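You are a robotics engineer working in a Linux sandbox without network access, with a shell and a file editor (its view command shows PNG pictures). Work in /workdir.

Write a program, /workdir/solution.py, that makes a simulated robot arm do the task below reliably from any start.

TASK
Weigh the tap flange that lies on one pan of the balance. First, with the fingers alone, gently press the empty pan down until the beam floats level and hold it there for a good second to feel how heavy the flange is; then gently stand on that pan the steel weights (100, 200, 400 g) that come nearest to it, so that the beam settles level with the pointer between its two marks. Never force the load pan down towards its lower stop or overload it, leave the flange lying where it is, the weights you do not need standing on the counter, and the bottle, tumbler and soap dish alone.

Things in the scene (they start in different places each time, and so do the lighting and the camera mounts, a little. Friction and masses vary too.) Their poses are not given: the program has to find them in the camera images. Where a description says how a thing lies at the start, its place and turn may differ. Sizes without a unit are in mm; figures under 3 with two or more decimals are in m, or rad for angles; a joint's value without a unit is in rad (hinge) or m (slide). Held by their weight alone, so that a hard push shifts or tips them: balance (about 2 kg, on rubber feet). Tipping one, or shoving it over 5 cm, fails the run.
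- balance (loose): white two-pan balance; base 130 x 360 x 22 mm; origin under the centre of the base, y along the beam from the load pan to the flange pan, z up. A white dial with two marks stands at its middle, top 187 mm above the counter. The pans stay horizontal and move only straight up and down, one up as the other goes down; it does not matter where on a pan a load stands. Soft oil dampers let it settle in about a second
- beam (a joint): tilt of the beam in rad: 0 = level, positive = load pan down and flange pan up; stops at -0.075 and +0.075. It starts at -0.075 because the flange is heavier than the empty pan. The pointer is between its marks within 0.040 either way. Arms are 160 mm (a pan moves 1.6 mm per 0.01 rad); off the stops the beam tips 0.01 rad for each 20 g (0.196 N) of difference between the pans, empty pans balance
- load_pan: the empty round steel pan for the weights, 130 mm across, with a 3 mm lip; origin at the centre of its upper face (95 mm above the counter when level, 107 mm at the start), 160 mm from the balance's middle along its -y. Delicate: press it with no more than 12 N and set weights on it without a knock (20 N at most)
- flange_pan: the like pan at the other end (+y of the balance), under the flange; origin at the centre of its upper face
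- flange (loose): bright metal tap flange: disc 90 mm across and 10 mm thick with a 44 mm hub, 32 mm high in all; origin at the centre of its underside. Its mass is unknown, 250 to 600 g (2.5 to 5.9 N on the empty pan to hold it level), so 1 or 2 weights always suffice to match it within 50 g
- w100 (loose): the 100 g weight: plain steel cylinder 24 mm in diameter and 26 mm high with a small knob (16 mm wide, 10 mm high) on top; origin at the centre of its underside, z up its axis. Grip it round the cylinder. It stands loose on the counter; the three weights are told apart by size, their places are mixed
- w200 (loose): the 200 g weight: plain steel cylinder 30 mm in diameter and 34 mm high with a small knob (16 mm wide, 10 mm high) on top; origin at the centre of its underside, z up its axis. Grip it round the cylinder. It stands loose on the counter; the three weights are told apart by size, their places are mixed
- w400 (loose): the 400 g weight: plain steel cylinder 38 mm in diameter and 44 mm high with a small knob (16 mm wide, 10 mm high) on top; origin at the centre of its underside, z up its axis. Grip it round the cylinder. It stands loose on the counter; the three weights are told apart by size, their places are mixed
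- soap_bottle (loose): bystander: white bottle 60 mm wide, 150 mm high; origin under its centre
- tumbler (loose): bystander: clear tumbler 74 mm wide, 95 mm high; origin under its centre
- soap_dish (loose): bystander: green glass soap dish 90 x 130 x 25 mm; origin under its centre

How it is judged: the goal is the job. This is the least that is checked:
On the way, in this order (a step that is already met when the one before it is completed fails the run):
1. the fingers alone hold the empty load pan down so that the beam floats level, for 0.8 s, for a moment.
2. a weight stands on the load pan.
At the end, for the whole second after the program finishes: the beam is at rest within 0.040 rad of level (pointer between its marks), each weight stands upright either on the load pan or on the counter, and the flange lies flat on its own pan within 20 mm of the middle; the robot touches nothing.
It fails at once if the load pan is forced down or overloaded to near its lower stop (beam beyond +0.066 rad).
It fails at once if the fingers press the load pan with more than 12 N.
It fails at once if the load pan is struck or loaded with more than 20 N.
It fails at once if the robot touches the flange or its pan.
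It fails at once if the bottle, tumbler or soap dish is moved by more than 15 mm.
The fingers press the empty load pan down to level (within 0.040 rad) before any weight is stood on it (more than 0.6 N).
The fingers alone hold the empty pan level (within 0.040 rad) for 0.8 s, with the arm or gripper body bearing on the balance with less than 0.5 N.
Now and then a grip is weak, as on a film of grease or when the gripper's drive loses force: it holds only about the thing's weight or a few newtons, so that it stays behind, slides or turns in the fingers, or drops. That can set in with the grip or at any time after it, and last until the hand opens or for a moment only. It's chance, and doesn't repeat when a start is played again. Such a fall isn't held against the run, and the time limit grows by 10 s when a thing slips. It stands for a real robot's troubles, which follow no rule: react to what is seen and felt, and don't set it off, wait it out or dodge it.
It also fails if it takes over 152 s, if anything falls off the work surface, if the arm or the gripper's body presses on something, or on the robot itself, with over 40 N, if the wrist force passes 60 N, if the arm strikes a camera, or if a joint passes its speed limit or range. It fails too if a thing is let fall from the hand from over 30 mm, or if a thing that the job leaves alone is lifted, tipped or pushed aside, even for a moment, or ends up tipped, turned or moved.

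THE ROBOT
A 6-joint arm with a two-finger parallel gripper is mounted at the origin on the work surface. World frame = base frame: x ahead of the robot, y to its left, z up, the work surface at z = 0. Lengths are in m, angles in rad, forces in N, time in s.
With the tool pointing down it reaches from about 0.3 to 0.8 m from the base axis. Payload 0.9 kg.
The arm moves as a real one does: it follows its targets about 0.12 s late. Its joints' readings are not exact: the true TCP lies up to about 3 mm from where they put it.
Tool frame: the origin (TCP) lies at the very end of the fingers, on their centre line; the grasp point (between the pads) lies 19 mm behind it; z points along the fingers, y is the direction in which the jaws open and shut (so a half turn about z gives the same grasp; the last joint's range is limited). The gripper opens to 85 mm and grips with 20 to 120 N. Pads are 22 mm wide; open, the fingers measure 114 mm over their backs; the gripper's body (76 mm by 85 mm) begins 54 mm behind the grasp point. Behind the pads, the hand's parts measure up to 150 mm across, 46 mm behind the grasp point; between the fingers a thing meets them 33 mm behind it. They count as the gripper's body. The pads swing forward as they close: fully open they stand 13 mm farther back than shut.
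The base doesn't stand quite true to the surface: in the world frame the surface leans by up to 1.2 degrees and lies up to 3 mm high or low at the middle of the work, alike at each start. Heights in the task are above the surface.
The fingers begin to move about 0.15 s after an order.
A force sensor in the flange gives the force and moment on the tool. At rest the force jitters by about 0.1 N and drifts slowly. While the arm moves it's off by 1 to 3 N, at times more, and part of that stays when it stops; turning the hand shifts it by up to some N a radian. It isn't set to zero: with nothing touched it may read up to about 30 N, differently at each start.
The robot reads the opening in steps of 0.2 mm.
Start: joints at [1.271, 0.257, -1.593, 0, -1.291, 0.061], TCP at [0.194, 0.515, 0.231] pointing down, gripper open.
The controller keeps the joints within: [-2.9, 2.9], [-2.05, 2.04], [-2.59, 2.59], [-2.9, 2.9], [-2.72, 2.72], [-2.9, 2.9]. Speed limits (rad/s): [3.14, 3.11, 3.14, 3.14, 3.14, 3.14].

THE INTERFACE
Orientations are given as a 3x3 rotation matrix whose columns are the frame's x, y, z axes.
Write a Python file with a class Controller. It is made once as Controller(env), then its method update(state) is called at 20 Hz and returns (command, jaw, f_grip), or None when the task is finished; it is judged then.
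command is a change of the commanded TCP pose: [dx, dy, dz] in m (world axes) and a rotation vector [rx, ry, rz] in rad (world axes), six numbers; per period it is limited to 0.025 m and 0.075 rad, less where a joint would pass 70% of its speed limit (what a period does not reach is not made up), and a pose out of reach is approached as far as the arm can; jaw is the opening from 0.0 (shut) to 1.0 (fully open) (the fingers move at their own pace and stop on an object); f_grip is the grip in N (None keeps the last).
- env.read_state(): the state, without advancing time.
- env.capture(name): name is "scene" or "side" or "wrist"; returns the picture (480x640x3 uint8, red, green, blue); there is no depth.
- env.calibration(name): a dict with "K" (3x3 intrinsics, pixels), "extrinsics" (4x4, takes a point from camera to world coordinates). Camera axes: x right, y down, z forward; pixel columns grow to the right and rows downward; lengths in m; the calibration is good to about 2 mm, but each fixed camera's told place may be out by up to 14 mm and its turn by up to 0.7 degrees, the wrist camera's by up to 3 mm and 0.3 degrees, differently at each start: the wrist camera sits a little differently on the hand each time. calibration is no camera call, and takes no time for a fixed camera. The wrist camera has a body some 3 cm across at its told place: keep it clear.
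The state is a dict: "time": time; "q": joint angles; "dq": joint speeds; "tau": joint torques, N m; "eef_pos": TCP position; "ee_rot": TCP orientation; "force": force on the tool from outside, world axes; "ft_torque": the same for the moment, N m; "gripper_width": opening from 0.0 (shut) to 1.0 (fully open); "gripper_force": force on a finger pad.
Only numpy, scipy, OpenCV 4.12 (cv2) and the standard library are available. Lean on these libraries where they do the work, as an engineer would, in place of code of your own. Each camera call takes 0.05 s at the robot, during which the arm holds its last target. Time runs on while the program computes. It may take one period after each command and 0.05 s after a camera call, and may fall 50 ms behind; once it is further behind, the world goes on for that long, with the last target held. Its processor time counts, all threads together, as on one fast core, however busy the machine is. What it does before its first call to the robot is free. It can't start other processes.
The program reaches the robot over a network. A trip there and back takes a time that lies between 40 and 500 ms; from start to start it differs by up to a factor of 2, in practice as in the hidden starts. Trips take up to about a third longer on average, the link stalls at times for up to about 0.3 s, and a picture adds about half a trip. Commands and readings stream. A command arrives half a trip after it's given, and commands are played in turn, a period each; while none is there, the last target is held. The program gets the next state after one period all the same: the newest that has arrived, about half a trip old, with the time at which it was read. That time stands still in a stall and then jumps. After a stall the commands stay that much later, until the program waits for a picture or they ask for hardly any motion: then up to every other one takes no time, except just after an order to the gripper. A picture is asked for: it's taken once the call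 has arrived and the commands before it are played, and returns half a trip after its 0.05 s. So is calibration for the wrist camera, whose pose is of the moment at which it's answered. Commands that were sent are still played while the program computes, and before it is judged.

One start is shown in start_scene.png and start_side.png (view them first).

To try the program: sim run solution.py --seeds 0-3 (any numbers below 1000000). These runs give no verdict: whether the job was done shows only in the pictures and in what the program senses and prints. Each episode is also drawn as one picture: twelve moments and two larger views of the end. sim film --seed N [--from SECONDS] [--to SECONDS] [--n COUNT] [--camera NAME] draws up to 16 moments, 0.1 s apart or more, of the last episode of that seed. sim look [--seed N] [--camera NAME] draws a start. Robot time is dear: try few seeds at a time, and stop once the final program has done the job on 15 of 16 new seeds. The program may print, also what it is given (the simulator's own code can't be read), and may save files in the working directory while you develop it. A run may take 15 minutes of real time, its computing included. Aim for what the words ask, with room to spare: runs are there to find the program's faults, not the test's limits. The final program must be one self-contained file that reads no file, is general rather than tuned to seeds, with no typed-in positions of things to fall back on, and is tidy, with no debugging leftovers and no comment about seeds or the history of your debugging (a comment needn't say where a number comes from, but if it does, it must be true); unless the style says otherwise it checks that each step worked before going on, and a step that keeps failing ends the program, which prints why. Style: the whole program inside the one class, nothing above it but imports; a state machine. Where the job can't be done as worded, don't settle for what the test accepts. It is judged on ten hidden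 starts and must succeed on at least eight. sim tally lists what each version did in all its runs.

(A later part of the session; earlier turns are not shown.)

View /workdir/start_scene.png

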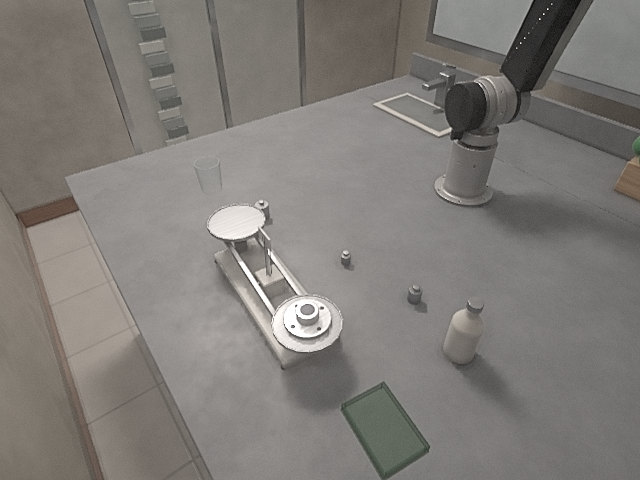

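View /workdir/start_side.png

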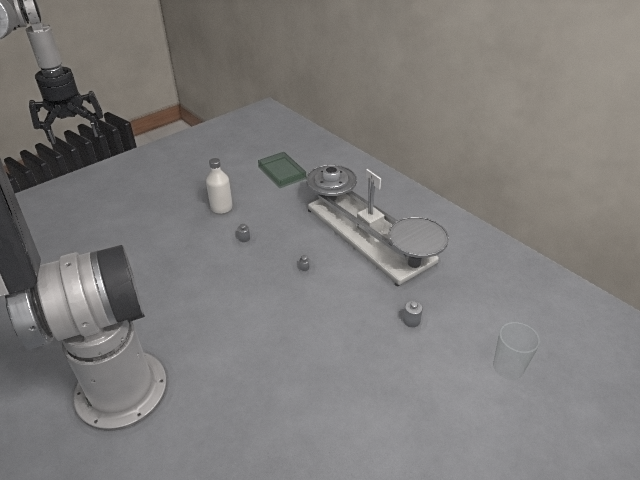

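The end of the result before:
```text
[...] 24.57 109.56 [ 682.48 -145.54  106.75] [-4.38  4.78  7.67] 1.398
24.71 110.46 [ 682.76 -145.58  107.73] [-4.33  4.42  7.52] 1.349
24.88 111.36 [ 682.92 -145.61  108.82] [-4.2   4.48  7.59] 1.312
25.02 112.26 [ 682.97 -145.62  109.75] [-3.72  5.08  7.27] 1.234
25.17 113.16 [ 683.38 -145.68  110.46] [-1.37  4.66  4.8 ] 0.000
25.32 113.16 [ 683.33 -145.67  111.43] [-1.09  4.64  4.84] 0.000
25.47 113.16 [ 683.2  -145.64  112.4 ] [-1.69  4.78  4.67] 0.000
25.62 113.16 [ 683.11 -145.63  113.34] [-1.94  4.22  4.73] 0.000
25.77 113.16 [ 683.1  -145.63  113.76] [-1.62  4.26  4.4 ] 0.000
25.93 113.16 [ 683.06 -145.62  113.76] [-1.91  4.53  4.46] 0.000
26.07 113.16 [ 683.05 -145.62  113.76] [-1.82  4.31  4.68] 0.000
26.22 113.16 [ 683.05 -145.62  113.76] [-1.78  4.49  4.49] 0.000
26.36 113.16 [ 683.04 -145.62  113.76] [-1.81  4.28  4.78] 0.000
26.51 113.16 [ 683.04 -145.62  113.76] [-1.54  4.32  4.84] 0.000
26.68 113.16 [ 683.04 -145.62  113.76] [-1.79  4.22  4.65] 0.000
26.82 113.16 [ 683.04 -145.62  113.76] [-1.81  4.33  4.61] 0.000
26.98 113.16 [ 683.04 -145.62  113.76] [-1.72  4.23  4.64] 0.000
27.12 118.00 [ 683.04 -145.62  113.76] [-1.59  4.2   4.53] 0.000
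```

```bash
cd /workdir; cat > solution.py <<'E'
import itertools

import cv2
import numpy as np
from scipy import optimize
from scipy.spatial.transform import Rotation


class Controller:
    """Weighs the flange by feel, then balances it with the steel weights.

    A state machine: each state is a generator method that yields one robot
    command per period and returns the name of the next state (None to end).

        survey > locate_pan > touch_pan > hold_level > plan > read_beam
        plan > locate_weight > grasp > lift > carry > set_down > plan
        after a slip: put_back or search > plan

    Lengths are in m, masses in g, forces in N. The pose of a round thing is the
    centre of its underside, followed by the heading of its axis if it lies on its side.
    """

    PERIOD = 0.05
    GRAM = 0.00981

    # Round things, as stacks of coaxial cylinders (radius, bottom, top).
    WEIGHTS = {100: ((0.012, 0, 0.026), (0.008, 0.026, 0.036)),
               200: ((0.015, 0, 0.034), (0.008, 0.034, 0.044)),
               400: ((0.019, 0, 0.044), (0.008, 0.044, 0.054))}
    PAN = ((0.065, 0.003, 0.003),)
    FLANGE = ((0.045, 0.010, 0.010), (0.022, 0.032, 0.032))
    BOTTLE = ((0.030, 0, 0.100), (0.015, 0.150, 0.150))
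    TUMBLER = ((0.0355, 0.095, 0.095),)

    # The balance. "Sink" is how far the load pan is below its upper stop.
    ARM = 0.160
    PAN_HEIGHT = 0.107
    LEVEL_SINK = 0.012
    GRAMS_PER_SINK = 20 / 0.0016
    LEVEL_ENOUGH = 0.032    # rad

    # The hand.
    MAX_OPENING = 0.085
    GRIP = 40.0
    JAW_ROOM = 0.022
    TIP_HEIGHT = {100: 0.008, 200: 0.010, 400: 0.014}   # fingertips above a gripped weight's underside
    WRIST_LENGTH = 0.30
    YAW_RANGE = 1.95

    # Vision: the area searched, its grid, and the picture rows that the fingers leave free.
    AREA = ((0.22, 0.90), (-0.58, 0.58))
    CELL = 0.0015
    FREE_ROWS = 305
    IN_HAND_ROWS = 435
    VIEWPOINTS = ((0.53, 0.22, 0.44), (0.60, 0.0, 0.44), (0.55, -0.22, 0.44))

    def __init__(self, env):
        cv2.setNumThreads(1)
        self.env = env
        self.state = env.read_state()
        camera = env.calibration("wrist")
        self.K = np.array(camera["K"])
        self.mount = np.linalg.inv(self.tool_pose()) @ np.array(camera["extrinsics"])

        # What the robot has been commanded to: TCP, (yaw, tilt), the same as a rotation, opening.
        self.pos = np.array(self.state["eef_pos"], float)
        self.rot = Rotation.from_matrix(self.state["ee_rot"])
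        self.aim = self.rot.as_euler("ZYX")[:2]
        self.opening = self.MAX_OPENING

        self.overview = []                  # the survey's pictures
        self.pan = self.flange_pan = None   # centres of the pans' faces at the start
        self.pan_view = None                # picture of the load pan at its upper stop
        self.height_error = None            # height as touched less height as seen
        self.bystanders = []                # rows (x, y, radius, top)
        self.weights = {}                   # mass -> pose
        self.homes = {}                     # mass -> where it stood at the start
        self.flange_mass = None
        self.job = None                     # mass of the weight being moved
        self.hold = None                    # its underside in the tool frame
        self.standing_tilt = 0.0            # the hand's tilt at which it is upright
        self.goal = None                    # where it is to stand
        self.setbacks = {}

        self.steps = self.survey()

    def update(self, state):
        self.state = state
        while self.steps is not None:
            try:
                return next(self.steps)
            except StopIteration as end:
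                self.steps = getattr(self, end.value)() if end.value else None
        return None

    # ------------------------------------------------------------------ states

    def survey(self):
        """Finds the balance, the bystanders and the weights from above."""
        shift = np.array([-0.03, 0.02, 0.0]) * self.setbacks.get("survey", 0)
        self.overview = yield from self.look_from([place + shift for place in self.VIEWPOINTS])
        if not self.find_balance(self.overview):
            return self.retry("survey", "the balance was not found")
        self.find_bystanders(self.overview)
        self.weights = self.find_weights(self.overview)
        if not self.weights:
            return self.retry("survey", "the three weights were not found")
        self.homes = dict(self.weights)
        return "locate_pan"

    def locate_pan(self):
        """Measures the load pan from close by."""
        views = [(yield from self.look_at_pan(-1)), (yield from self.look_at_pan(1))]
        pan, score = self.fit(views, self.PAN, self.pan, (10, 6, 4, 3))
        if score < 0.3 or np.linalg.norm(pan - self.pan) > 0.015:
            return self.retry("survey", "the load pan is not where it was seen")
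        self.pan, self.pan_view = pan, views[-1]
        return "touch_pan"

    def touch_pan(self):
        """Lowers the shut fingers until their pads feel the empty pan."""
        self.opening = 0.0
        yield from self.move([*self.pan[:2], self.pos[2]])
        yield from self.move(self.pan + [0, 0, 0.014], speed=0.12)
        yield from self.wait_for_jaws()
        yield from self.settle()
        idle, pushed = self.state["gripper_force"], self.pushed_up(3.0)
        heights = []

        def touching():
            heights.append(self.state["eef_pos"][2])
            return self.state["gripper_force"] > idle + 0.15 or pushed()

        if not (yield from self.creep(self.pan[2] - 0.012, 0.005, touching)):
            yield from self.move(self.pan + [0, 0, 0.03], speed=0.05)
            return self.retry("locate_pan", "the fingers did not meet the load pan")
        self.height_error = np.mean(heights[-2:]) - self.pan[2]
        return "hold_level"

    def hold_level(self):
        """Holds the beam level with the fingers and feels the flange's weight.

        The two pads share the pan's force and do not drift; the wrist sensor checks them.
        """
        stop_z = self.pan[2] + self.height_error
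        yield from self.creep(stop_z - self.LEVEL_SINK, 0.006)
        yield from self.settle()
        yield from self.wait(0.5)
        pressing = yield from self.feel(1.5)
        sink = stop_z - self.state["eef_pos"][2]
        yield from self.creep(stop_z + 0.004, 0.008)
        yield from self.settle()
        pads, wrist = pressing - (yield from self.feel(0.6))
        yield from self.move(self.pan + [0, 0, 0.04], speed=0.1)
        self.flange_mass = pads / self.GRAM + (self.LEVEL_SINK - sink) * self.GRAMS_PER_SINK
        if abs(sink - self.LEVEL_SINK) > 0.003:
            return self.retry("touch_pan", "the beam was not held level")
        if abs(pads - wrist) > 1.5 or not 220 < self.flange_mass < 630:
            return self.retry("touch_pan", f"no believable weight: pads {pads:.1f} N, wrist {wrist:.1f} N")
        self.say(f"the flange feels like {self.flange_mass:.0f} g (pads {pads:.2f} N, wrist {wrist:.2f} N)")
        return "plan"

    def plan(self):
        """Picks the next weight: a toppled one, a spare one on the pan, or the lightest still wanted."""
        loaded, wanted = self.loaded(), self.wanted()
        toppled = [mass for mass, pose in self.weights.items() if self.lies(pose)]
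        jobs = toppled + sorted(loaded - wanted) + sorted(wanted - loaded)
        yield from self.rise()
        self.job = jobs[0] if jobs else None
        return "locate_weight" if jobs else "read_beam"

    def locate_weight(self):
        """Measures the weight from two close views and checks its size."""
        self.opening = self.MAX_OPENING
        seen = self.weights[self.job]
        yaw = self.best_grasp(seen)[1][0]
        views = []
        for offset in ([-0.03, 0.07, -0.13], [-0.02, -0.03, -0.13]):
            yield from self.travel(seen[:3] + self.pointing(yaw).apply(offset), (yaw, 0.0))
            views.append((yield from self.look()))
        fits = {mass: self.fit(views, shape, seen, (10, 6, 3, 2)) for mass, shape in self.WEIGHTS.items()}
        pose, score = fits[self.job]
        self.say(f"DBG {self.job} {seen} {fits}")
        if score < max(0.3, 0.9 * max(s for _, s in fits.values())):
            return self.retry("search", f"the {self.job} g weight is not where it was seen")
        self.weights[self.job] = pose
        return "grasp"

    def grasp(self):
        """Grips the weight round its cylinder."""
        pose = self.weights[self.job]
        tcp, aim, room = self.best_grasp(pose)
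        self.say(f"DBG grasp {tcp} {aim} {room}")
        if room < 0.002:
            return self.retry("search", f"there is no room for the hand at the {self.job} g weight")
        self.opening = self.diameter(self.job) + self.JAW_ROOM
        yield from self.travel([*tcp[:2], self.pos[2]], aim)
        yield from self.move(tcp + [0, 0, 0.05], speed=0.2)
        yield from self.wait_for_jaws()
        if (yield from self.move(tcp, speed=0.06, stop=self.pushed_up(6.0))):
            return self.retry("search", f"the hand met something on its way to the {self.job} g weight")
        yield from self.settle()
        self.opening = 0.0
        yield from self.wait_for_jaws()
        if not self.holding() or self.state["gripper_force"] < 0.25 * self.GRIP:
            yield from self.let_go()
            return self.retry("plan", f"no firm grip on the {self.job} g weight")
        self.hold = self.rot.inv().apply(self.as_touched(pose) - self.state["eef_pos"])
        self.standing_tilt = -aim[1] if self.lies(pose) else aim[1]
        return "lift"

    def lift(self):
        """Lifts the weight a little and checks that it came along."""
        pose, gripped_at = self.weights[self.job], self.pos
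        yield from self.move(gripped_at + [0, 0, 0.015 + 0.012 * self.on_pan(pose)], speed=0.05)
        slide = yield from self.slide_in_hand(pose[3:])
        if slide is not None and slide < 0.004:
            return "carry"
        if slide is not None:
            yield from self.creep(min(self.pos[2], gripped_at[2] + slide + 0.002), 0.01, self.pushed_up(3.0))
            yield from self.settle()
        yield from self.let_go()
        return self.retry("plan", f"the {self.job} g weight slipped as it was lifted")

    def carry(self):
        """Carries the weight to above its new place and checks how it sits in the fingers."""
        start = self.weights[self.job]
        self.goal = self.spot_on_pan() if self.job in self.wanted() else self.homes[self.job]
        above, aim, room = self.best_release(self.goal)
        self.say(f"DBG release {above} {aim} {room}")
        path = [(self.pos, self.aim), (above, aim)]
        if self.on_pan(start) != self.on_pan(self.goal):
            path.insert(1, (above + self.pan + 0.13 * self.front() - self.goal, aim))
        height = max(self.clear_height(path), self.pos[2])
        for place, turn in path:
            if (yield from self.move([*place[:2], height], turn, speed=0.2, stop=lambda: not self.holding())):
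                break
        slide = yield from self.slide_in_hand()
        if slide is None or slide > 0.012 or room < 0:
            return "put_back"
        if slide > 0.003:
            self.hold = self.hold + self.rot.inv().apply([0, 0, -slide])
        return "set_down"

    def set_down(self):
        """Lowers the weight until it stands, and lets go."""
        def lost():
            return not self.holding()

        contact = self.as_touched(self.goal) - self.rot.apply(self.hold)
        top = bottom = contact[2]
        if self.on_pan(self.goal):
            load = sum(self.loaded() - {self.job})
            top -= self.expected_sink(load)
            bottom = top - np.clip(self.expected_sink(load + self.job) - self.expected_sink(load), 0.002, 0.005)
        self.say(f"DBG contact {top} {bottom}")
        if (yield from self.move([*contact[:2], top + 0.006], speed=0.06, stop=lost)):
            return "put_back"
        yield from self.settle()
        yield from self.creep(bottom, 0.006, self.pushed_up(6.0))
        yield from self.settle()
        slipped = lost()
        yield from self.let_go()
        self.weights[self.job] = self.goal
        if slipped:
            return self.retry("search", f"the {self.job} g weight slipped as it was set down")
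        self.say(f"the {self.job} g weight is set on the {'pan' if self.on_pan(self.goal) else 'counter'}")
        return "plan"

    def put_back(self):
        """After a slip: if the weight still hangs in the fingers, lowers it on to the counter by feel."""
        yield from self.settle()
        yield from self.wait(0.3)
        if self.width() > 0.008:
            home, upright = self.homes[self.job], self.hold
            hang = self.WEIGHTS[self.job][1][2] - self.TIP_HEIGHT[self.job]
            contact, aim, _ = self.best_release(home)
            self.hold = upright + self.rot.inv().apply([0, 0, -hang])
            yield from self.travel(contact + [0, 0, hang], aim, speed=0.15)
            yield from self.move(contact + [0, 0, hang], speed=0.1)
            yield from self.settle()
            yield from self.creep(contact[2], 0.007, self.pushed_up(2.5))
            yield from self.settle()
        yield from self.let_go()
        return self.retry("search", f"the {self.job} g weight slipped in the fingers")

    def search(self):
        """Looks for the weights afresh, standing or lying, on the counter or the pan."""
        self.opening = self.MAX_OPENING if self.width() < 0.008 else self.opening
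        yield from self.move([*self.pos[:2], max(self.pos[2], self.pan[2] + 0.13)], speed=0.25)
        self.opening = self.MAX_OPENING
        views = yield from self.look_from([view["tcp"] for view in self.overview[::-1]])
        weights = self.refind_weights(views[::-1])
        if not weights:
            return self.retry("search", "a weight cannot be found")
        self.weights = weights
        return "plan"

    def read_beam(self):
        """Checks that the weights stand on the pan and, from how far it has sunk, that the beam is level."""
        self.opening = self.MAX_OPENING
        view = yield from self.look_at_pan(1)
        sink, match = self.measure_sink(view)
        if match < 0.4:
            return self.retry("read_beam", "the load pan's height cannot be read")
        for mass in self.loaded():
            expected = np.r_[self.weights[mass][:2], self.pan[2] - sink]
            self.weights[mass], score = self.fit([view], self.WEIGHTS[mass], expected, (14, 10, 6, 3, 2), 0.001)
            self.say(f"DBG onpan {mass} {expected} {self.weights[mass]} {score} match {match}")
            if score < 0.25:
                return self.retry("search", f"the {mass} g weight is not seen standing on the pan")
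        load, angle = sum(self.loaded()), (sink - self.LEVEL_SINK) / self.ARM
        if abs(angle) < self.LEVEL_ENOUGH:
            self.say(f"done: {load} g on the pan, beam at {angle:+.3f} rad")
            return None
        self.flange_mass = load - (sink - self.LEVEL_SINK) * self.GRAMS_PER_SINK
        return self.retry("plan", f"the beam stands at {angle:+.3f} rad with {load} g")

    # ------------------------------------------------------------- bookkeeping

    def say(self, text):
        print(f"{self.state['time']:6.1f} s  {text}")

    def retry(self, state, reason):
        """Names the state that tries again, or ends the program when it has done so too often."""
        self.setbacks[state] = self.setbacks.get(state, 0) + 1
        if self.setbacks[state] > 3:
            self.say(f"giving up: {reason}")
            return None
        self.say(f"trying again: {reason}")
        return state

    def wanted(self):
        """The one or two weights that come nearest to the flange."""
        sets = [set(c) for n in (1, 2) for c in itertools.combinations(self.WEIGHTS, n)]
        return min(sets, key=lambda s: abs(sum(s) - self.flange_mass))

    def on_pan(self, pose):
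        return pose[2] > self.pan[2] - 0.4 * self.PAN_HEIGHT

    def loaded(self):
        return {mass for mass, pose in self.weights.items() if self.on_pan(pose)}

    @staticmethod
    def lies(pose):
        return len(pose) > 3

    @staticmethod
    def axes(pose):
        """A round thing's axes in the world, as columns."""
        if len(pose) == 3:
            return np.eye(3)
        c, s = np.cos(pose[3]), np.sin(pose[3])
        return np.array([[0, -s, c], [0, c, s], [-1, 0, 0]])

    def expected_sink(self, load):
        return max(0.0, self.LEVEL_SINK + (load - self.flange_mass) / self.GRAMS_PER_SINK)

    def diameter(self, mass):
        return 2 * self.WEIGHTS[mass][0][0]

    def as_touched(self, pose):
        """A seen place, corrected by the height error that touching the pan revealed."""
        return pose[:3] + [0, 0, self.height_error]

    def front(self):
        """The horizontal unit vector across the beam, towards the robot."""
        along = self.flange_pan - self.pan
        across = np.array([-along[1], along[0], 0]) / np.hypot(*along[:2])
        return -across if across @ self.pan > 0 else across

    def spot_on_pan(self):
        """A place on the load pan: the far side if it is empty, else opposite to what stands there."""
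        others = [self.weights[mass][:3] for mass in self.loaded() - {self.job}]
        away = (self.pan - np.mean(others, axis=0) if others else -self.front())[:2]
        return self.pan + np.r_[0.030 * away / np.linalg.norm(away), 0]

    # ------------------------------------------------------------------ motion

    def tool_pose(self):
        pose = np.eye(4)
        pose[:3, :3], pose[:3, 3] = self.state["ee_rot"], self.state["eef_pos"]
        return pose

    @staticmethod
    def pointing(yaw, tilt=0.0):
        """The tool pointing down, its camera side turned to yaw and the hand leaning that way by tilt."""
        return Rotation.from_euler("ZYX", [yaw, tilt, np.pi])

    def command(self, pos=None, aim=None):
        """The command that takes the target to pos and aim."""
        shift, turn = np.zeros((2, 3))
        if pos is not None:
            shift, self.pos = pos - self.pos, pos
        if aim is not None:
            rot = self.pointing(*aim)
            turn, self.rot, self.aim = (rot * self.rot.inv()).as_rotvec(), rot, aim
        return [*shift, *turn], self.opening / self.MAX_OPENING, self.GRIP

    def move(self, pos, aim=None, speed=0.35, stop=None):
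        """A smooth straight move at the given peak speed; returns True if stop() cut it short."""
        start, start_aim = self.pos, self.aim
        shift, turn = pos - start, np.zeros(2) if aim is None else aim - start_aim
        length, angle = np.linalg.norm(shift), np.linalg.norm(turn)
        if length < 1e-4 and angle < 1e-3:
            return False
        duration = max(np.pi / 2 * max(length / speed, angle / 1.2), 2 * np.sqrt(length))
        for phase in np.linspace(0, np.pi, int(duration / self.PERIOD) + 3)[1:]:
            if stop and stop():
                return True
            part = (1 - np.cos(phase)) / 2
            yield self.command(start + part * shift, start_aim + part * turn)
        return False

    def creep(self, z, speed, stop=None):
        """A slow, steady vertical move; returns True if stop() cut it short."""
        step = speed * self.PERIOD
        while abs(z - self.pos[2]) > 1e-6:
            if stop and stop():
                return True
            yield self.command(self.pos + [0, 0, np.clip(z - self.pos[2], -step, step)])
        return False

    def rise(self):
        """Goes straight up until the fingers are above any weight on the pan."""
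        yield from self.move([*self.pos[:2], max(self.pos[2], self.pan[2] + 0.075)], speed=0.25)

    def travel(self, pos, aim, speed=0.35):
        """Goes to a pose, or above it, over everything that is in the way."""
        height = max(self.clear_height([(self.pos, self.aim), (pos, aim)]), pos[2])
        if height > self.pos[2]:
            yield from self.move([*self.pos[:2], height], speed=speed)
        yield from self.move([*pos[:2], height], aim, speed)

    def wait(self, seconds):
        for _ in range(round(seconds / self.PERIOD)):
            yield self.command()

    def settle(self):
        """Waits until the readings show the arm at rest at its target."""
        calm = 0
        for _ in range(40):
            near = np.linalg.norm(self.state["eef_pos"] - self.pos) < 0.002
            calm = calm + 1 if near and np.abs(self.state["dq"]).max() < 0.01 else 0
            if calm >= 2:
                return
            yield self.command()

    def width(self):
        return self.state["gripper_width"] * self.MAX_OPENING

    def holding(self):
        return abs(self.width() - self.diameter(self.job) + 0.001) < 0.003

    def wait_for_jaws(self):
        """Waits until the fingers have reached their opening or have closed on something."""
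        widths = {}
        for _ in range(60):
            widths[self.state["time"]] = self.width()
            seen = list(widths.values())
            stopped = self.opening == 0 and seen[-1] < seen[0] - 0.004 and len(seen) > 5 and np.ptp(seen[-5:]) < 0.0005
            if stopped or abs(seen[-1] - self.opening) < 0.002:
                return
            yield self.command()

    def let_go(self):
        self.opening = max(self.diameter(self.job), self.width()) + self.JAW_ROOM
        self.hold = None
        yield from self.wait_for_jaws()

    def feel(self, seconds):
        """The mean force on both pads together, and the mean upward force on the wrist."""
        readings = {}
        for _ in range(round(seconds / self.PERIOD)):
            yield self.command()
            readings[self.state["time"]] = 2 * self.state["gripper_force"], self.state["force"][2]
        return np.mean(list(readings.values()), axis=0)

    def pushed_up(self, limit):
        """A stop condition: the upward force on the wrist has grown by more than limit."""
        start = self.state["force"][2]
        return lambda: self.state["force"][2] - start > limit

    # --------------------------------------------------------------- clearance

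    def obstacles(self, with_pan=True):
        """Everything on the counter but the weight being moved, as rows (x, y, radius, top)."""
        ground = self.pan[2] - self.PAN_HEIGHT
        middle, half = (self.pan + self.flange_pan)[:2] / 2, (self.flange_pan - self.pan)[:2] / 2
        across = self.front()[:2]
        rows = [[*self.flange_pan[:2], 0.072, ground + 0.130], [*middle, 0.036, ground + 0.190], *self.bystanders]
        if with_pan:
            rows.append([*self.pan[:2], 0.067, ground + 0.111])
        for t in np.linspace(-1, 1, 17):
            rows.append([*(middle + 0.8 * t * half), 0.042, ground + 0.075])
            rows += [[*(middle + t * half + side * 0.045 * across), 0.023, ground + 0.030] for side in (-1, 1)]
        for mass, pose in self.weights.items():
            if mass != self.job:
                length = self.WEIGHTS[mass][1][2]
                rows.append([*pose[:2], length if self.lies(pose) else self.diameter(mass) / 2, pose[2] + length])
        return np.array(rows)

    def hand_points(self, opening):
        """Points round the fingers, the hand's parts, the wrist and the camera, in the tool frame."""
        sections = ((0.012, opening / 2 + 0.015, 0.0), (0.014, opening / 2 + 0.024, 0.025),
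                    (0.020, 0.075, 0.045), (0.020, 0.075, 0.075),
                    *((0.040, 0.045, back) for back in (0.070, 0.10, 0.13, 0.16, 0.20, 0.24)))
        points = [[x * half_x, y * half_y, -back] for half_x, half_y, back in sections
                  for x in np.linspace(-1, 1, 5) for y in np.linspace(-1, 1, 7) if abs(x) == 1 or abs(y) == 1]
        points += [self.mount[:3, 3] + d for d in itertools.product((-0.02, 0, 0.02), repeat=3)]
        return np.array(points)

    @staticmethod
    def gaps(points, obstacles):
        """Horizontal and vertical gaps between every point and every obstacle."""
        beside = np.linalg.norm(points[:, None, :2] - obstacles[:, :2], axis=2) - obstacles[:, 2]
        return beside, points[:, None, 2] - obstacles[:, 3]

    def clear_height(self, path):
        """The lowest TCP height at which the hand and its load pass over everything along a path."""
        hand, obstacles = self.hand_points(max(self.opening, self.width())), self.obstacles()
        if self.hold is not None:
            hand = np.vstack([hand, self.hold + [[-0.015, 0, 0], [0.015, 0, 0]]])
        height = 0.0
        for (pos0, aim0), (pos1, aim1) in zip(path, path[1:]):
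            for step in np.linspace([*pos0[:2], *aim0], [*pos1[:2], *aim1], 12):
                beside, over = self.gaps(self.pointing(*step[2:]).apply(hand) + [*step[:2], 0], obstacles)
                height = max(height, 0.015 - over[beside < 0.025].min(initial=1))
        return height

    def roomiest(self, choices, place):
        """Of some (TCP, aim) at a weight's place, the best for the hand and arm, with the room it leaves."""
        hand = self.hand_points(self.diameter(self.job) + self.JAW_ROOM)
        obstacles = self.obstacles(with_pan=not self.on_pan(place))
        obstacles = obstacles[np.linalg.norm(obstacles[:, :2] - place[:2], axis=1) - obstacles[:, 2] < 0.22]
        rated = []
        for tcp, aim in choices:
            rot = self.pointing(*aim)
            room = np.maximum(*self.gaps(rot.apply(hand) + tcp, obstacles)).min(initial=0.02)
            reach = np.hypot(*(tcp - rot.apply([0, 0, self.WRIST_LENGTH]))[:2])
            rated.append((tcp, aim, min(room, reach - 0.24, 0.80 - reach)))
        return max(rated, key=lambda r: r[2] - 0.002 * abs(r[1][0]) - 0.025 * abs(r[1][1]))

    def best_grasp(self, pose):
        """The TCP and aim for gripping the job's weight, and the room they leave the hand.

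        A lying weight is gripped with the hand leaning 45 degrees over its knob, so that
        it stands when the hand leans as far the other way.
        """
        base, tips = self.as_touched(pose), self.TIP_HEIGHT[self.job]
        choices = []
        if self.lies(pose):
            radius, _, length = self.WEIGHTS[self.job][0]
            tcp = base + self.axes(pose)[:, 2] * max(length / 2 - 0.004, 0.014) + [0, 0, 0.6 * tips + 0.008 - radius]
            for half_turns in range(-3, 4):
                if abs(pose[3] + half_turns * np.pi) < self.YAW_RANGE:
                    choices.append((tcp, (pose[3] + half_turns * np.pi, (-1) ** half_turns * np.pi / 4)))
        else:
            for aim in itertools.product(np.linspace(-self.YAW_RANGE, self.YAW_RANGE, 27), (0.0, -0.25, 0.25)):
                pads = base + [0, 0, tips + 0.010 + 0.010 * abs(aim[1])]
                choices.append((pads + self.pointing(*aim).apply([0, 0, 0.010]), aim))
        return self.roomiest(choices, pose)

    def best_release(self, place):
        """The TCP and aim at which the held weight stands at place, and the room they leave the hand."""
        aims = [(yaw, self.standing_tilt) for yaw in np.linspace(-self.YAW_RANGE, self.YAW_RANGE, 27)]
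        return self.roomiest([(self.as_touched(place) - self.pointing(*a).apply(self.hold), a) for a in aims], place)

    # ------------------------------------------------------------------ vision

    def look(self):
        """Takes a wrist picture once the arm is at rest."""
        yield from self.settle()
        image = self.env.capture("wrist")
        self.state = self.env.read_state()
        return self.make_view(image, self.tool_pose() @ self.mount)

    def look_from(self, places):
        views = []
        for place in places:
            yield from self.move(place, (0.0, 0.0), speed=0.45)
            views.append((yield from self.look()))
        return views

    def look_at_pan(self, side):
        place = self.pan + [-0.035, 0.06 * side, 0.125]
        yield from self.travel(place, (0.0, 0.0))
        yield from self.move(place)
        return (yield from self.look())

    def slide_in_hand(self, heading=()):
        """How far the weight is seen to have slid down in the fingers; None if it is gone or has turned."""
        view = dict((yield from self.look()), rows=self.IN_HAND_ROWS)
        if not self.holding():
            return None
        shape = self.WEIGHTS[self.job]
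        gripped = self.state["eef_pos"] + self.state["ee_rot"] @ self.hold - [0, 0, self.height_error]
        fits = [self.fit([view], shape, np.r_[gripped - [0, 0, slide], heading], (12, 6, 3), 0.0005)
                for slide in np.arange(0, 0.025, 0.004)]
        pose, score = max(fits, key=lambda f: f[1])
        self.say(f"DBG inhand {(pose[:3]-gripped)*1000} {score} {[round(f[1],2) for f in fits]}")
        if score < 0.25 or np.linalg.norm(pose[:2] - gripped[:2]) > 0.008:
            return None
        return gripped[2] - pose[2]

    def make_view(self, image, pose):
        grey = cv2.cvtColor(image, cv2.COLOR_RGB2GRAY).astype(np.float32)
        grey = 100 * np.log(cv2.GaussianBlur(grey, (0, 0), 0.8) + 15)
        grad = np.dstack([cv2.Sobel(grey, -1, 1, 0), cv2.Sobel(grey, -1, 0, 1)]) / 8
        return {"grey": grey, "grad": grad, "rows": self.FREE_ROWS, "tcp": self.pos,
                "eye": pose[:3, 3], "P": self.K @ np.linalg.inv(pose)[:3]}

    @staticmethod
    def project(view, points):
        h = points @ view["P"][:, :3].T + view["P"][:, 3]
        return h[..., :2] / h[..., 2:]

    def flatten(self, view, z):
        """The picture laid on the plane at height z, over AREA, and a mask of where it has pixels."""
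        (x0, x1), (y0, y1) = self.AREA
        size = int((y1 - y0) / self.CELL), int((x1 - x0) / self.CELL)
        warp = view["P"] @ np.array([[0, self.CELL, x0], [self.CELL, 0, y0], [0, 0, z], [0, 0, 1]])
        grey, flags = view["grey"][:view["rows"]], cv2.INTER_LINEAR | cv2.WARP_INVERSE_MAP
        return (cv2.warpPerspective(grey, warp, size, flags=flags, borderMode=cv2.BORDER_REPLICATE),
                cv2.warpPerspective(np.ones_like(grey), warp, size, flags=flags))

    def peaks(self, votes, z, count, allowed):
        """The highest allowed peaks of a map over AREA, as places at height z."""
        rows, cols = np.nonzero((votes == cv2.dilate(votes, np.ones((25, 25), np.uint8))) & (votes > 0.1))
        places = (np.array([self.AREA[0][0] + rows[i] * self.CELL, self.AREA[1][0] + cols[i] * self.CELL, z])
                  for i in np.argsort(-votes[rows, cols]))
        return list(itertools.islice(filter(allowed, places), count))

    def candidates(self, views, shape, z, count, allowed=lambda place: True):
        """The places where the pictures best show the top rims of a shape that stands at about height z."""
        total = seen = 0
        for radius, _, top in shape:
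            r = int(radius / self.CELL)
            v, u = np.mgrid[-r - 3:r + 4, -r - 3:r + 4]
            band = np.exp(-0.5 * (np.hypot(u, v) - radius / self.CELL) ** 2)
            kernel = (band / band.sum() * np.exp(2j * np.arctan2(v, u))).astype(np.complex64)
            for view in views:
                flat, inside = self.flatten(view, z + top)
                gu, gv = cv2.Sobel(flat, -1, 1, 0) / 8, cv2.Sobel(flat, -1, 0, 1) / 8
                scale = inside / (gu * gu + gv * gv + 1.5)
                vote = (cv2.filter2D((gu * gu - gv * gv) * scale, -1, kernel.real.copy())
                        + cv2.filter2D(2 * gu * gv * scale, -1, kernel.imag.copy()))
                total = total + cv2.dilate(vote, np.ones((5, 5), np.uint8))
                seen = seen + cv2.blur(inside, (2 * r, 2 * r))
        votes = cv2.GaussianBlur(total / np.maximum(seen + 0.3 * len(shape), 1), (0, 0), 1.5)
        return self.peaks(votes, z, count, allowed)

    @staticmethod
    def outline(shape, eye):
        """The edge points of a shape that are seen from eye (in the shape's frame), and their tangents."""
        points, tangents = [], []
        away = np.hypot(*eye[:2])
        for i, (r, bottom, top) in enumerate(shape):
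            a = np.linspace(0, 2 * np.pi, int(np.clip(r * 2500, 24, 100)), endpoint=False)
            out, round_ = np.c_[np.cos(a), np.sin(a), 0 * a], np.c_[-np.sin(a), np.cos(a), 0 * a]
            facing = out @ eye > r
            rim = facing | (eye[2] > top)
            p, t = [r * out[rim] + [0, 0, top]], [round_[rim]]
            if top > bottom and away > 1.5 * r:
                if i == 0:
                    rim = facing | (eye[2] < bottom)
                    p.append(r * out[rim] + [0, 0, bottom])
                    t.append(round_[rim])
                z = np.linspace(bottom, top, int(away / np.linalg.norm(eye) * (top - bottom) / 0.0025) + 2)[1:-1]
                for side in (-1, 1):
                    b = np.arctan2(eye[1], eye[0]) + side * np.arccos(r / away)
                    p.append(np.c_[r * np.cos(b) + 0 * z, r * np.sin(b) + 0 * z, z])
                    t.append(np.tile([0.0, 0.0, 1.0], (len(z), 1)))
            p, t = np.vstack(p), np.vstack(t)
            for r_other, low, high in shape[:i] + shape[i + 1:]:
                ray = p[:, None] + np.linspace(0.001, 0.04, 14)[:, None] * eye / np.linalg.norm(eye)
                hidden = ((ray[..., :2] ** 2).sum(axis=2) < r_other ** 2) & (ray[..., 2] > low) & (ray[..., 2] < high)
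                p, t = p[~hidden.any(axis=1)], t[~hidden.any(axis=1)]
            points.append(p)
            tangents.append(t)
        return np.vstack(points), np.vstack(tangents)

    def drawn(self, view, shape, pose):
        """A shape's outline in a picture: its points in the shape's frame, their pixels and their normals."""
        axes = self.axes(pose)
        points, tangents = self.outline(shape, (view["eye"] - pose[:3]) @ axes)
        pixels = self.project(view, points @ axes.T + pose[:3])
        along = self.project(view, (points + 1e-4 * tangents) @ axes.T + pose[:3]) - pixels
        normals = along[:, ::-1] * [1, -1] / np.linalg.norm(along, axis=1)[:, None]
        inside = (pixels > 4).all(axis=1) & (pixels < [635, view["rows"]]).all(axis=1)
        return points[inside], pixels[inside], normals[inside]

    @staticmethod
    def edge_power(view, pixels, normals):
        """At pixels (point, trial, 2): the squared gradient, and its excess along the points' normals."""
        gu, gv = np.moveaxis(cv2.remap(view["grad"], pixels.astype(np.float32), None, cv2.INTER_LINEAR), 2, 0)
        power = gu * gu + gv * gv
        return power, 2 * (gu * normals[:, :1] + gv * normals[:, 1:]) ** 2 - power

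    def support(self, views, shape, pose, shifts=np.zeros((1, 3))):
        """The share of a shape's outline that the pictures confirm, for each small shift of it."""
        total, count = np.zeros(len(shifts)), 0
        for view in views:
            _, pixels, normals = self.drawn(view, shape, pose)
            if len(pixels) >= 8:
                moved = self.project(view, pose[:3] + shifts) - self.project(view, pose[:3])
                power, aligned = self.edge_power(view, pixels[:, None] + moved, normals)
                total, count = total + (aligned / (power + 4)).sum(axis=0), count + len(pixels)
        return total / max(count, 30)

    def fit(self, views, shape, start, reaches=(5, 3, 2, 1.5), z_sigma=0.01):
        """Fits a shape's pose to the edges within ever fewer pixels of its outline; returns it and its support."""
        pose = np.array(start, float)
        for reach in reaches:
            steps = np.linspace(-reach, reach, int(8 * reach) + 1)
            matches = []
            for view in views:
                points, pixels, normals = self.drawn(view, shape, pose)
                if len(points) >= 8:
                    lines = pixels[:, None] + steps[:, None] * normals[:, None]
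                    strength = np.sqrt(np.maximum(self.edge_power(view, lines, normals)[1], 0))
                    best = np.arange(len(points)), np.argmax(strength * np.exp(-(steps / reach) ** 2), axis=1)
                    trust = strength[best] / (strength[best] + 2)
                    matches.append((view, points, lines[best], trust[:, None] * normals))
            if not matches:
                return pose, 0.0

            def residuals(p):
                gaps = [((self.project(view, points @ self.axes(p).T + p[:3]) - edges) * normals).sum(axis=1)
                        for view, points, edges, normals in matches]
                return np.concatenate([*gaps, [(p[2] - start[2]) / z_sigma]])

            pose = optimize.least_squares(residuals, pose, loss="soft_l1", f_scale=reach / 4,
                                          x_scale="jac", max_nfev=5).x
        return pose, float(self.support(views, shape, pose)[0])

    def find_balance(self, views):
        """Finds the flange, its pan, and the empty pan two arms' lengths from it."""
        places = self.candidates(views, self.FLANGE, self.PAN_HEIGHT - 2 * self.LEVEL_SINK, 2)
        flange, score = self.best_of(self.fit(views, self.FLANGE, p) for p in places)
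        if score < 0.4:
            return False
        self.flange_pan = self.fit(views, self.PAN, flange, (8, 5, 3, 2))[0]
        places = self.candidates(views, self.PAN, self.PAN_HEIGHT, 2,
                                 lambda p: abs(np.linalg.norm(p - self.flange_pan) - 2 * self.ARM) < 0.02)
        self.pan, score = self.best_of(self.fit(views, self.PAN, p) for p in places)
        return score > 0.4

    @staticmethod
    def best_of(fits):
        return max(fits, key=lambda fit: fit[1], default=(None, 0.0))

    def is_free(self, place, margin=0.07):
        """Whether a place is off the bystanders, and farther than margin from the balance's centre line."""
        along, offset = (self.flange_pan - self.pan)[:2], (place - self.pan)[:2]
        off_line = np.linalg.norm(offset - np.clip(offset @ along / (along @ along), 0, 1) * along)
        return off_line > margin and all(np.hypot(x - place[0], y - place[1]) > r for x, y, r, _ in self.bystanders)

    def find_bystanders(self, views):
        """Finds the two bystanders that are tall enough to be in the hand's way."""
        self.bystanders = []
        for shape in (self.BOTTLE, self.TUMBLER):
            places = self.candidates(views, shape, 0.0, 4, lambda p: self.is_free(p, 0.09))
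            place, score = self.best_of(self.fit(views, shape, p, z_sigma=0.002) for p in places)
            self.say(f"DBG bystander {place} {score}")
            if score > 0.2:
                self.bystanders.append([*place[:2], shape[0][0] + 0.008, shape[-1][2] + 0.008])

    def assign(self, options):
        """Picks one fit for each weight, at three different places; empty if a weight is not seen."""
        def centre(mass, pose):
            return pose[:3] + self.axes(pose)[:, 2] * self.WEIGHTS[mass][0][2] / 2

        options = [[(centre(mass, pose), pose, score) for pose, score in fits if score > 0.3]
                   for mass, fits in options.items()]
        trios = [trio for trio in itertools.product(*options)
                 if all(np.linalg.norm(a[0] - b[0]) > 0.025 for a, b in itertools.combinations(trio, 2))]
        best = max(trios, key=lambda trio: sum(score for _, _, score in trio), default=())
        self.say(f"DBG weights {[b[1:] for b in best]}")
        return {mass: pose for mass, (_, pose, _) in zip(self.WEIGHTS, best)}

    def find_weights(self, views):
        """Finds the three weights standing on the counter and tells them apart by size."""
        return self.assign({mass: [self.fit(views, shape, p) for p in self.candidates(views, shape, 0.0, 5, self.is_free)]
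                            for mass, shape in self.WEIGHTS.items()})

    def refind_weights(self, views):
        """Finds the weights where they were last known to be, or where the pictures differ from the survey's."""
        pan = self.pan - [0, 0, self.measure_sink(views[-1])[0]]
        ground = np.mean([home[2] for home in self.homes.values()])
        places = self.changes(views, ground, 4, self.is_free)
        places += self.changes(views, pan[2], 2, lambda p: np.linalg.norm(p - pan) < 0.055)
        options = {}
        for mass, shape in self.WEIGHTS.items():
            known = np.array(self.weights[mass])
            if self.on_pan(known) and not self.lies(known):
                known[2] = pan[2]
            options[mass] = [self.fit(views, shape, known)]
            if mass == self.job or options[mass][0][1] < 0.4:
                options[mass] += [fit for place in places for fit in self.scan(views, shape, place)]
        return self.assign(options)

    def changes(self, views, z, count, allowed):
        """Places at height z where the pictures show edges that the survey's did not."""
        total = seen = 0
        for new, old in zip(views, self.overview):
            edges = []
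            for view in (new, old):
                flat, inside = self.flatten(view, z + 0.02)
                edges.append(np.minimum(np.hypot(cv2.Sobel(flat, -1, 1, 0), cv2.Sobel(flat, -1, 0, 1)) / 8, 5))
            total = total + inside * np.maximum(edges[0] - cv2.dilate(edges[1], np.ones((3, 3), np.uint8)), 0)
            seen = seen + inside
        return self.peaks(cv2.GaussianBlur(total / (seen + 0.5), (0, 0), 7), z, count, allowed)

    def scan(self, views, shape, place):
        """The best standing and the best lying fits of a weight near a place."""
        shifts = np.array([[x, y, 0] for x, y in itertools.product(np.arange(-0.02, 0.0201, 0.002), repeat=2)])
        radius, _, length = shape[0]
        lying = [np.r_[place + [-length / 2 * np.cos(h), -length / 2 * np.sin(h), radius], h]
                 for h in np.linspace(-np.pi, np.pi, 24, endpoint=False)]
        fits = []
        for poses, count in (([place], 1), (lying, 2)):
            trials = []
            for pose in poses:
                scores = self.support(views, shape, pose, shifts)
                trials.append((np.r_[pose[:3] + shifts[scores.argmax()], pose[3:]], scores.max()))
            trials.sort(key=lambda trial: -trial[1])
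            fits += [self.fit(views, shape, pose, (3, 2, 1.5), 0.002) for pose, score in trials[:count] if score > 0.2]
        return fits

    def measure_sink(self, view):
        """How far the load pan's rim has sunk since the reference picture, and how well it matches there."""
        a, r = np.meshgrid(np.linspace(0, 2 * np.pi, 180, endpoint=False), np.linspace(0.061, 0.068, 15))
        rim = self.pan + np.dstack([r * np.cos(a), r * np.sin(a), 0.003 + 0 * a])

        def profile(v, sink):
            pixels = self.project(v, rim - [0, 0, sink]).astype(np.float32)
            slope = np.diff(cv2.remap(v["grey"], pixels, None, cv2.INTER_LINEAR), axis=0)
            return slope / np.sqrt((slope ** 2).sum(axis=0) + 10)

        reference = profile(self.pan_view, 0)
        return self.best_of((sink, (reference * profile(view, sink)).sum(axis=0).mean())
                            for sink in np.arange(-0.002, 0.026, 0.0002))
E
sh mkdev.sh; sim run dev.py --seeds 10-13
```

```text
seed 10: ran (83.29 s, 2.17 s of it while the program computed)
  peaks (forces smoothed over 0.04 s; joint_speed as a share of its limit): {'wrist_N': 4.54, 'joint_speed': 0.35}
  printed:
       8.9 s  DBG bystander [ 0.4589  0.3284 -0.0015] 0.3832639012740725
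       8.9 s  DBG bystander [ 0.6487 -0.3852 -0.0014] 0.653825997556433
       8.9 s  DBG weights [(array([0.4194, 0.3512, 0.021 ]), 0.4074882183946772), (array([ 0.3838, -0.3005, -0.0295]), 0.49334465129860566), (array([ 0.4325,  0.1429, -0.0009]), 0.6175242361779343)]
      28.9 s  the flange feels like 335 g (pads 3.22 N, wrist 3.82 N)
      35.6 s  DBG 100 [0.4194 0.3512 0.021 ] {100: (array([0.4203, 0.3515, 0.0249]), 0.06340770347085097), 200: (array([0.4182, 0.3539, 0.0176]), 0.06874915588578548), 400: (array([0.4143, 0.3547, 0.0092]), 0.057150179708459786)}
      35.6 s  trying again: the 100 g weight is not where it was seen
      45.5 s  DBG weights [(array([0.4224, 0.3495, 0.0291]), 0.39738520799581756), (array([ 0.3809, -0.3019, -0.0363]), 0.48449099985228633), (array([ 0.4324,  0.1429, -0.0009]), 0.6137546170961996)]
      50.9 s  DBG 100 [0.4224 0.3495 0.0291] {100: (array([0.4199, 0.3523, 0.0254]), 0.054476463881472516), 200: (array([0.4176, 0.3537, 0.0193]), 0.05944420340466237), 400: (array([0.4271, 0.3456, 0.0392]), 0.04925830743124336)}
      50.9 s  trying again: the 100 g weight is not where it was seen
      60.8 s  DBG weights [(array([0.4224, 0.3495, 0.03  ]), 0.3896494891579419), (array([ 0.3781, -0.303 , -0.0433]), 0.4834633972402546), (array([ 0.4324,  0.1431, -0.001 ]), 0.6111995002487779)]
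      66.3 s  DBG 100 [0.4224 0.3495 0.03  ] {100: (array([0.4197, 0.3523, 0.0221]), 0.056771891268567645), 200: (array([0.4177, 0.3538, 0.0191]), 0.05781583797473097), 400: (array([0.4268, 0.3454, 0.0381]), 0.046061170504517315)}
      66.3 s  trying again: the 100 g weight is not where it was seen
      76.1 s  DBG weights [(array([0.4223, 0.3499, 0.0298]), 0.3914087049520919), (array([ 0.3758, -0.3041, -0.0483]), 0.4790825170852025), (array([ 0.4322,  0.1433, -0.0017]), 0.6232345733158453)]
      81.7 s  DBG 100 [0.4223 0.3499 0.0298] {100: (array([0.4198, 0.3528, 0.0227]), 0.04995905458248807), 200: (array([0.4176, 0.3539, 0.0188]), 0.05967880289376243), 400: (array([0.4265, 0.3451, 0.0382]), 0.04638816340320469)}
      81.7 s  giving up: the 100 g weight is not where it was seen
    TAG 634456
seed 11: ran (89.96 s, 2.2 s of it while the program computed)
  peaks (forces smoothed over 0.04 s; joint_speed as a share of its limit): {'wrist_N': 4.56, 'joint_speed': 0.53}
  printed:
       9.2 s  DBG bystander [ 0.4629  0.3244 -0.0011] 0.503316323076276
       9.2 s  DBG bystander [ 0.5907 -0.4272 -0.0021] 0.5428813470548742
       9.2 s  DBG weights [(array([ 0.4304,  0.262 , -0.0019]), 0.4715413030727737), (array([ 0.4005, -0.1504, -0.0017]), 0.5255145103684716), (array([ 0.5509, -0.2267, -0.0028]), 0.612596464694793)]
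      29.3 s  the flange feels like 320 g (pads 3.07 N, wrist 3.16 N)
      36.9 s  DBG 100 [ 0.4304  0.262  -0.0019] {100: (array([ 0.4323,  0.2691, -0.0054]), 0.5649962830834895), 200: (array([ 0.432 ,  0.2675, -0.0167]), 0.2987470826470508), 400: (array([ 0.4307,  0.2625, -0.0105]), 0.12774059644653937)}
      36.9 s  DBG grasp [0.4332 0.2714 0.0112] (np.float64(-1.95), 0.25) 0.0013998614848847943
      36.9 s  trying again: there is no room for the hand at the 100 g weight
      47.2 s  DBG weights [(array([ 0.4307,  0.2628, -0.0031]), 0.45071986333181385), (array([ 0.4002, -0.1505, -0.0016]), 0.5267632024446531), (array([ 0.5508, -0.2269, -0.0037]), 0.6042392488891076)]
      54.0 s  DBG 100 [ 0.4307  0.2628 -0.0031] {100: (array([ 0.4325,  0.269 , -0.0052]), 0.5832074802021963), 200: (array([ 0.432 ,  0.2681, -0.0157]), 0.30265583876352514), 400: (array([ 0.4306,  0.2636, -0.0125]), 0.13343591227114934)}
      54.0 s  DBG grasp [0.4334 0.2713 0.0113] (np.float64(-1.95), 0.25) 0.0014555414271523529
      54.0 s  trying again: there is no room for the hand at the 100 g weight
      64.5 s  DBG weights [(array([ 0.4304,  0.2635, -0.0044]), 0.41631955424183836), (array([ 0.4004, -0.1503, -0.0018]), 0.5017156844065416), (array([ 0.551 , -0.2266, -0.0026]), 0.6017747982575596)]
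      71.2 s  DBG 100 [ 0.4304  0.2635 -0.0044] {100: (array([ 0.4324,  0.269 , -0.005 ]), 0.5359583887358308), 200: (array([ 0.4322,  0.2689, -0.0159]), 0.36811982091702755), 400: (array([ 0.4305,  0.2642, -0.0126]), 0.11605754314711564)}
      71.2 s  DBG grasp [0.4333 0.2713 0.0115] (np.float64(-1.95), 0.25) 0.001492060602217224
      71.2 s  trying again: there is no room for the hand at the 100 g weight
      81.5 s  DBG weights [(array([ 0.4306,  0.2632, -0.0037]), 0.4279418639398921), (array([ 0.4002, -0.1504, -0.0021]), 0.5200554921282059), (array([ 0.5509, -0.227 , -0.0036]), 0.6058961471968334)]
      88.3 s  DBG 100 [ 0.4306  0.2632 -0.0037] {100: (array([ 0.4324,  0.2692, -0.005 ]), 0.5813554017917636), 200: (array([ 0.4321,  0.2678, -0.0159]), 0.2838922897165056), 400: (array([ 0.4301,  0.2649, -0.0093]), 0.17180734885897592)}
      88.3 s  DBG grasp [0.4333 0.2715 0.0116] (np.float64(-1.95), 0.25) 0.0013358621481701916
      88.3 s  giving up: there is no room for the hand at the 100 g weight
    TAG 599223
seed 12: ran (78.66 s, 1.93 s of it while the program computed)
  peaks (forces smoothed over 0.04 s; joint_speed as a share of its limit): {'wrist_N': 14.42, 'joint_speed': 0.32}
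  printed:
       9.0 s  DBG bystander [0.4135 0.4138 0.0002] 0.56991816731282
       9.0 s  DBG bystander [ 0.5992 -0.4389  0.0063] 0.4547763319237221
       9.0 s  DBG weights [(array([ 0.4916, -0.2211, -0.0016]), 0.4909740896988483), (array([0.5017, 0.1736, 0.0037]), 0.5661071974318331), (array([ 0.4448, -0.029 ,  0.0009]), 0.5570685079293386)]
      29.3 s  the flange feels like 257 g (pads 2.46 N, wrist 2.84 N)
      34.8 s  DBG 100 [ 0.4916 -0.2211 -0.0016] {100: (array([ 0.4933, -0.2225, -0.0035]), 0.5670222568603207), 200: (array([ 0.492 , -0.2204, -0.0127]), 0.29328634809215826), 400: (array([ 0.4869, -0.2181, -0.0153]), 0.11073226244497286)}
      34.8 s  DBG grasp [ 0.4933 -0.2225  0.0077] (np.float64(-0.15000000000000013), 0.0) 0.02
      41.2 s  DBG inhand [-3.156  -0.5932 -3.3357] 0.4961127036571931 [0.49, 0.5, 0.27, 0.03, 0.14, 0.14, 0.08]
      41.2 s  DBG release [ 0.668  -0.1375  0.1184] (np.float64(0.0), 0.0) 0.02
      46.0 s  DBG inhand [-1.1819 -0.5804 -0.1409] 0.4891001197871241 [0.49, 0.47, 0.39, 0.09, 0.12, 0.13, 0.21]
      46.0 s  DBG contact 0.11840976234480581 0.11640976234480581
      50.1 s  the 100 g weight is set on the pan
      56.4 s  DBG 200 [0.5017 0.1736 0.0037] {100: (array([0.5016, 0.1735, 0.0096]), 0.5108784819062753), 200: (array([0.4992, 0.1736, 0.001 ]), 0.5441497547789419), 400: (array([ 0.4982,  0.1724, -0.0102]), 0.29290721929403335)}
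      56.4 s  DBG grasp [0.4992 0.1736 0.0141] (np.float64(-0.44999999999999996), 0.0) 0.02
      63.5 s  DBG inhand [-2.3689  0.3984 -1.3638] 0.6173497368207506 [0.62, 0.62, 0.29, 0.12, 0.19, 0.15, 0.13]
      63.5 s  DBG release [ 0.6086 -0.1292  0.1205] (np.float64(0.0), 0.0) 0.02
      69.3 s  DBG inhand [-2.0134 -0.3262 -1.086 ] 0.5608968092245994 [0.56, 0.54, 0.54, 0.09, 0.09, 0.17, 0.17]
      69.3 s  DBG contact 0.12045408334274675 0.11545408334274675
      73.8 s  the 200 g weight is set on the pan
      77.0 s  DBG onpan 200 [ 0.6083 -0.1296  0.091 ] [ 0.606  -0.1307  0.0906] 0.34457482655889565 match 0.9020200967788696
      77.0 s  DBG onpan 100 [ 0.6678 -0.1376  0.091 ] [ 0.668  -0.1404  0.0905] 0.549886783754687 match 0.9020200967788696
      77.0 s  done: 300 g on the pan, beam at +0.023 rad
    TAG 225873
seed 13: ran (73.33 s, 1.85 s of it while the program computed)
  peaks (forces smoothed over 0.04 s; joint_speed as a share of its limit): {'wrist_N': 12.87, 'joint_speed': 0.3}
  printed:
       8.2 s  DBG bystander [ 0.4886  0.3921 -0.0027] 0.3927527722333429
       8.2 s  DBG bystander [ 0.6548 -0.4206  0.0113] 0.4288224235545442
       8.2 s  DBG weights [(array([ 0.4269,  0.0125, -0.0008]), 0.45723802850371026), (array([ 0.5113, -0.1955, -0.0022]), 0.5267102325814909), (array([0.4432, 0.2207, 0.0014]), 0.5877375341974185)]
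      28.5 s  the flange feels like 505 g (pads 4.89 N, wrist 5.57 N)
      33.2 s  DBG 100 [ 0.4269  0.0125 -0.0008] {100: (array([ 0.4249,  0.0126, -0.0028]), 0.47633099701409487), 200: (array([ 0.4245,  0.013 , -0.0132]), 0.33833210670266634), 400: (array([ 0.4255,  0.0133, -0.0097]), 0.14316994905963937)}
      33.2 s  DBG grasp [0.4249 0.0126 0.006 ] (np.float64(-0.15000000000000013), 0.0) 0.015522440434225723
      39.0 s  DBG inhand [-2.3604 -1.6643 -0.1264] 0.44586165361454727 [0.45, 0.31, 0.18, 0.18, 0.09, 0.13, 0.13]
      39.0 s  DBG release [ 0.5603 -0.0803  0.1176] (np.float64(0.0), 0.0) 0.02
      43.5 s  DBG inhand [-2.2522 -2.1107 -0.3358] 0.45346238687499263 [0.45, 0.26, 0.16, 0.13, 0.07, 0.11, 0.13]
      43.5 s  DBG contact 0.1176331451967434 0.11563314519674339
      47.1 s  the 100 g weight is set on the pan
      53.0 s  DBG 400 [0.4432 0.2207 0.0014] {100: (array([0.4426, 0.2202, 0.014 ]), 0.3064981006627531), 200: (array([0.4433, 0.2222, 0.0134]), 0.4318356086414383), 400: (array([ 0.4399,  0.2205, -0.0022]), 0.5778821063916935)}
      53.0 s  DBG grasp [0.4424 0.2205 0.0154] (np.float64(0.0), -0.25) 0.01981555378908234
      58.8 s  DBG inhand [-0.5756 -2.2775 -0.3425] 0.6652873373877604 [0.67, 0.61, 0.63, 0.15, 0.21, 0.22, 0.16]
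      58.8 s  DBG release [ 0.5035 -0.0737  0.1266] (np.float64(0.0), -0.25) 0.02
      64.2 s  DBG inhand [-0.926  -1.9599 -1.7691] 0.6136140650631828 [0.59, 0.52, 0.61, 0.22, 0.18, 0.13, 0.15]
      64.2 s  DBG contact 0.12658445626617323 0.12158445626617323
      68.7 s  the 400 g weight is set on the pan
      71.7 s  DBG onpan 400 [ 0.5003 -0.0744  0.0957] [ 0.4982 -0.0781  0.0905] 0.5554922989564639 match 0.8752387166023254
      71.7 s  DBG onpan 100 [ 0.56   -0.0807  0.0957] [ 0.5601 -0.0851  0.0909] 0.4640239586434282 match 0.8752387166023254
      71.7 s  done: 500 g on the pan, beam at +0.003 rad
    TAG 440576
seed 10 drawn, picture: /workdir/pics/film_19_10.png
seed 11 drawn, picture: /workdir/pics/film_19_11.png
seed 12 drawn, picture: /workdir/pics/film_19_12.png
seed 13 drawn, picture: /workdir/pics/film_19_13.png
4 run
```

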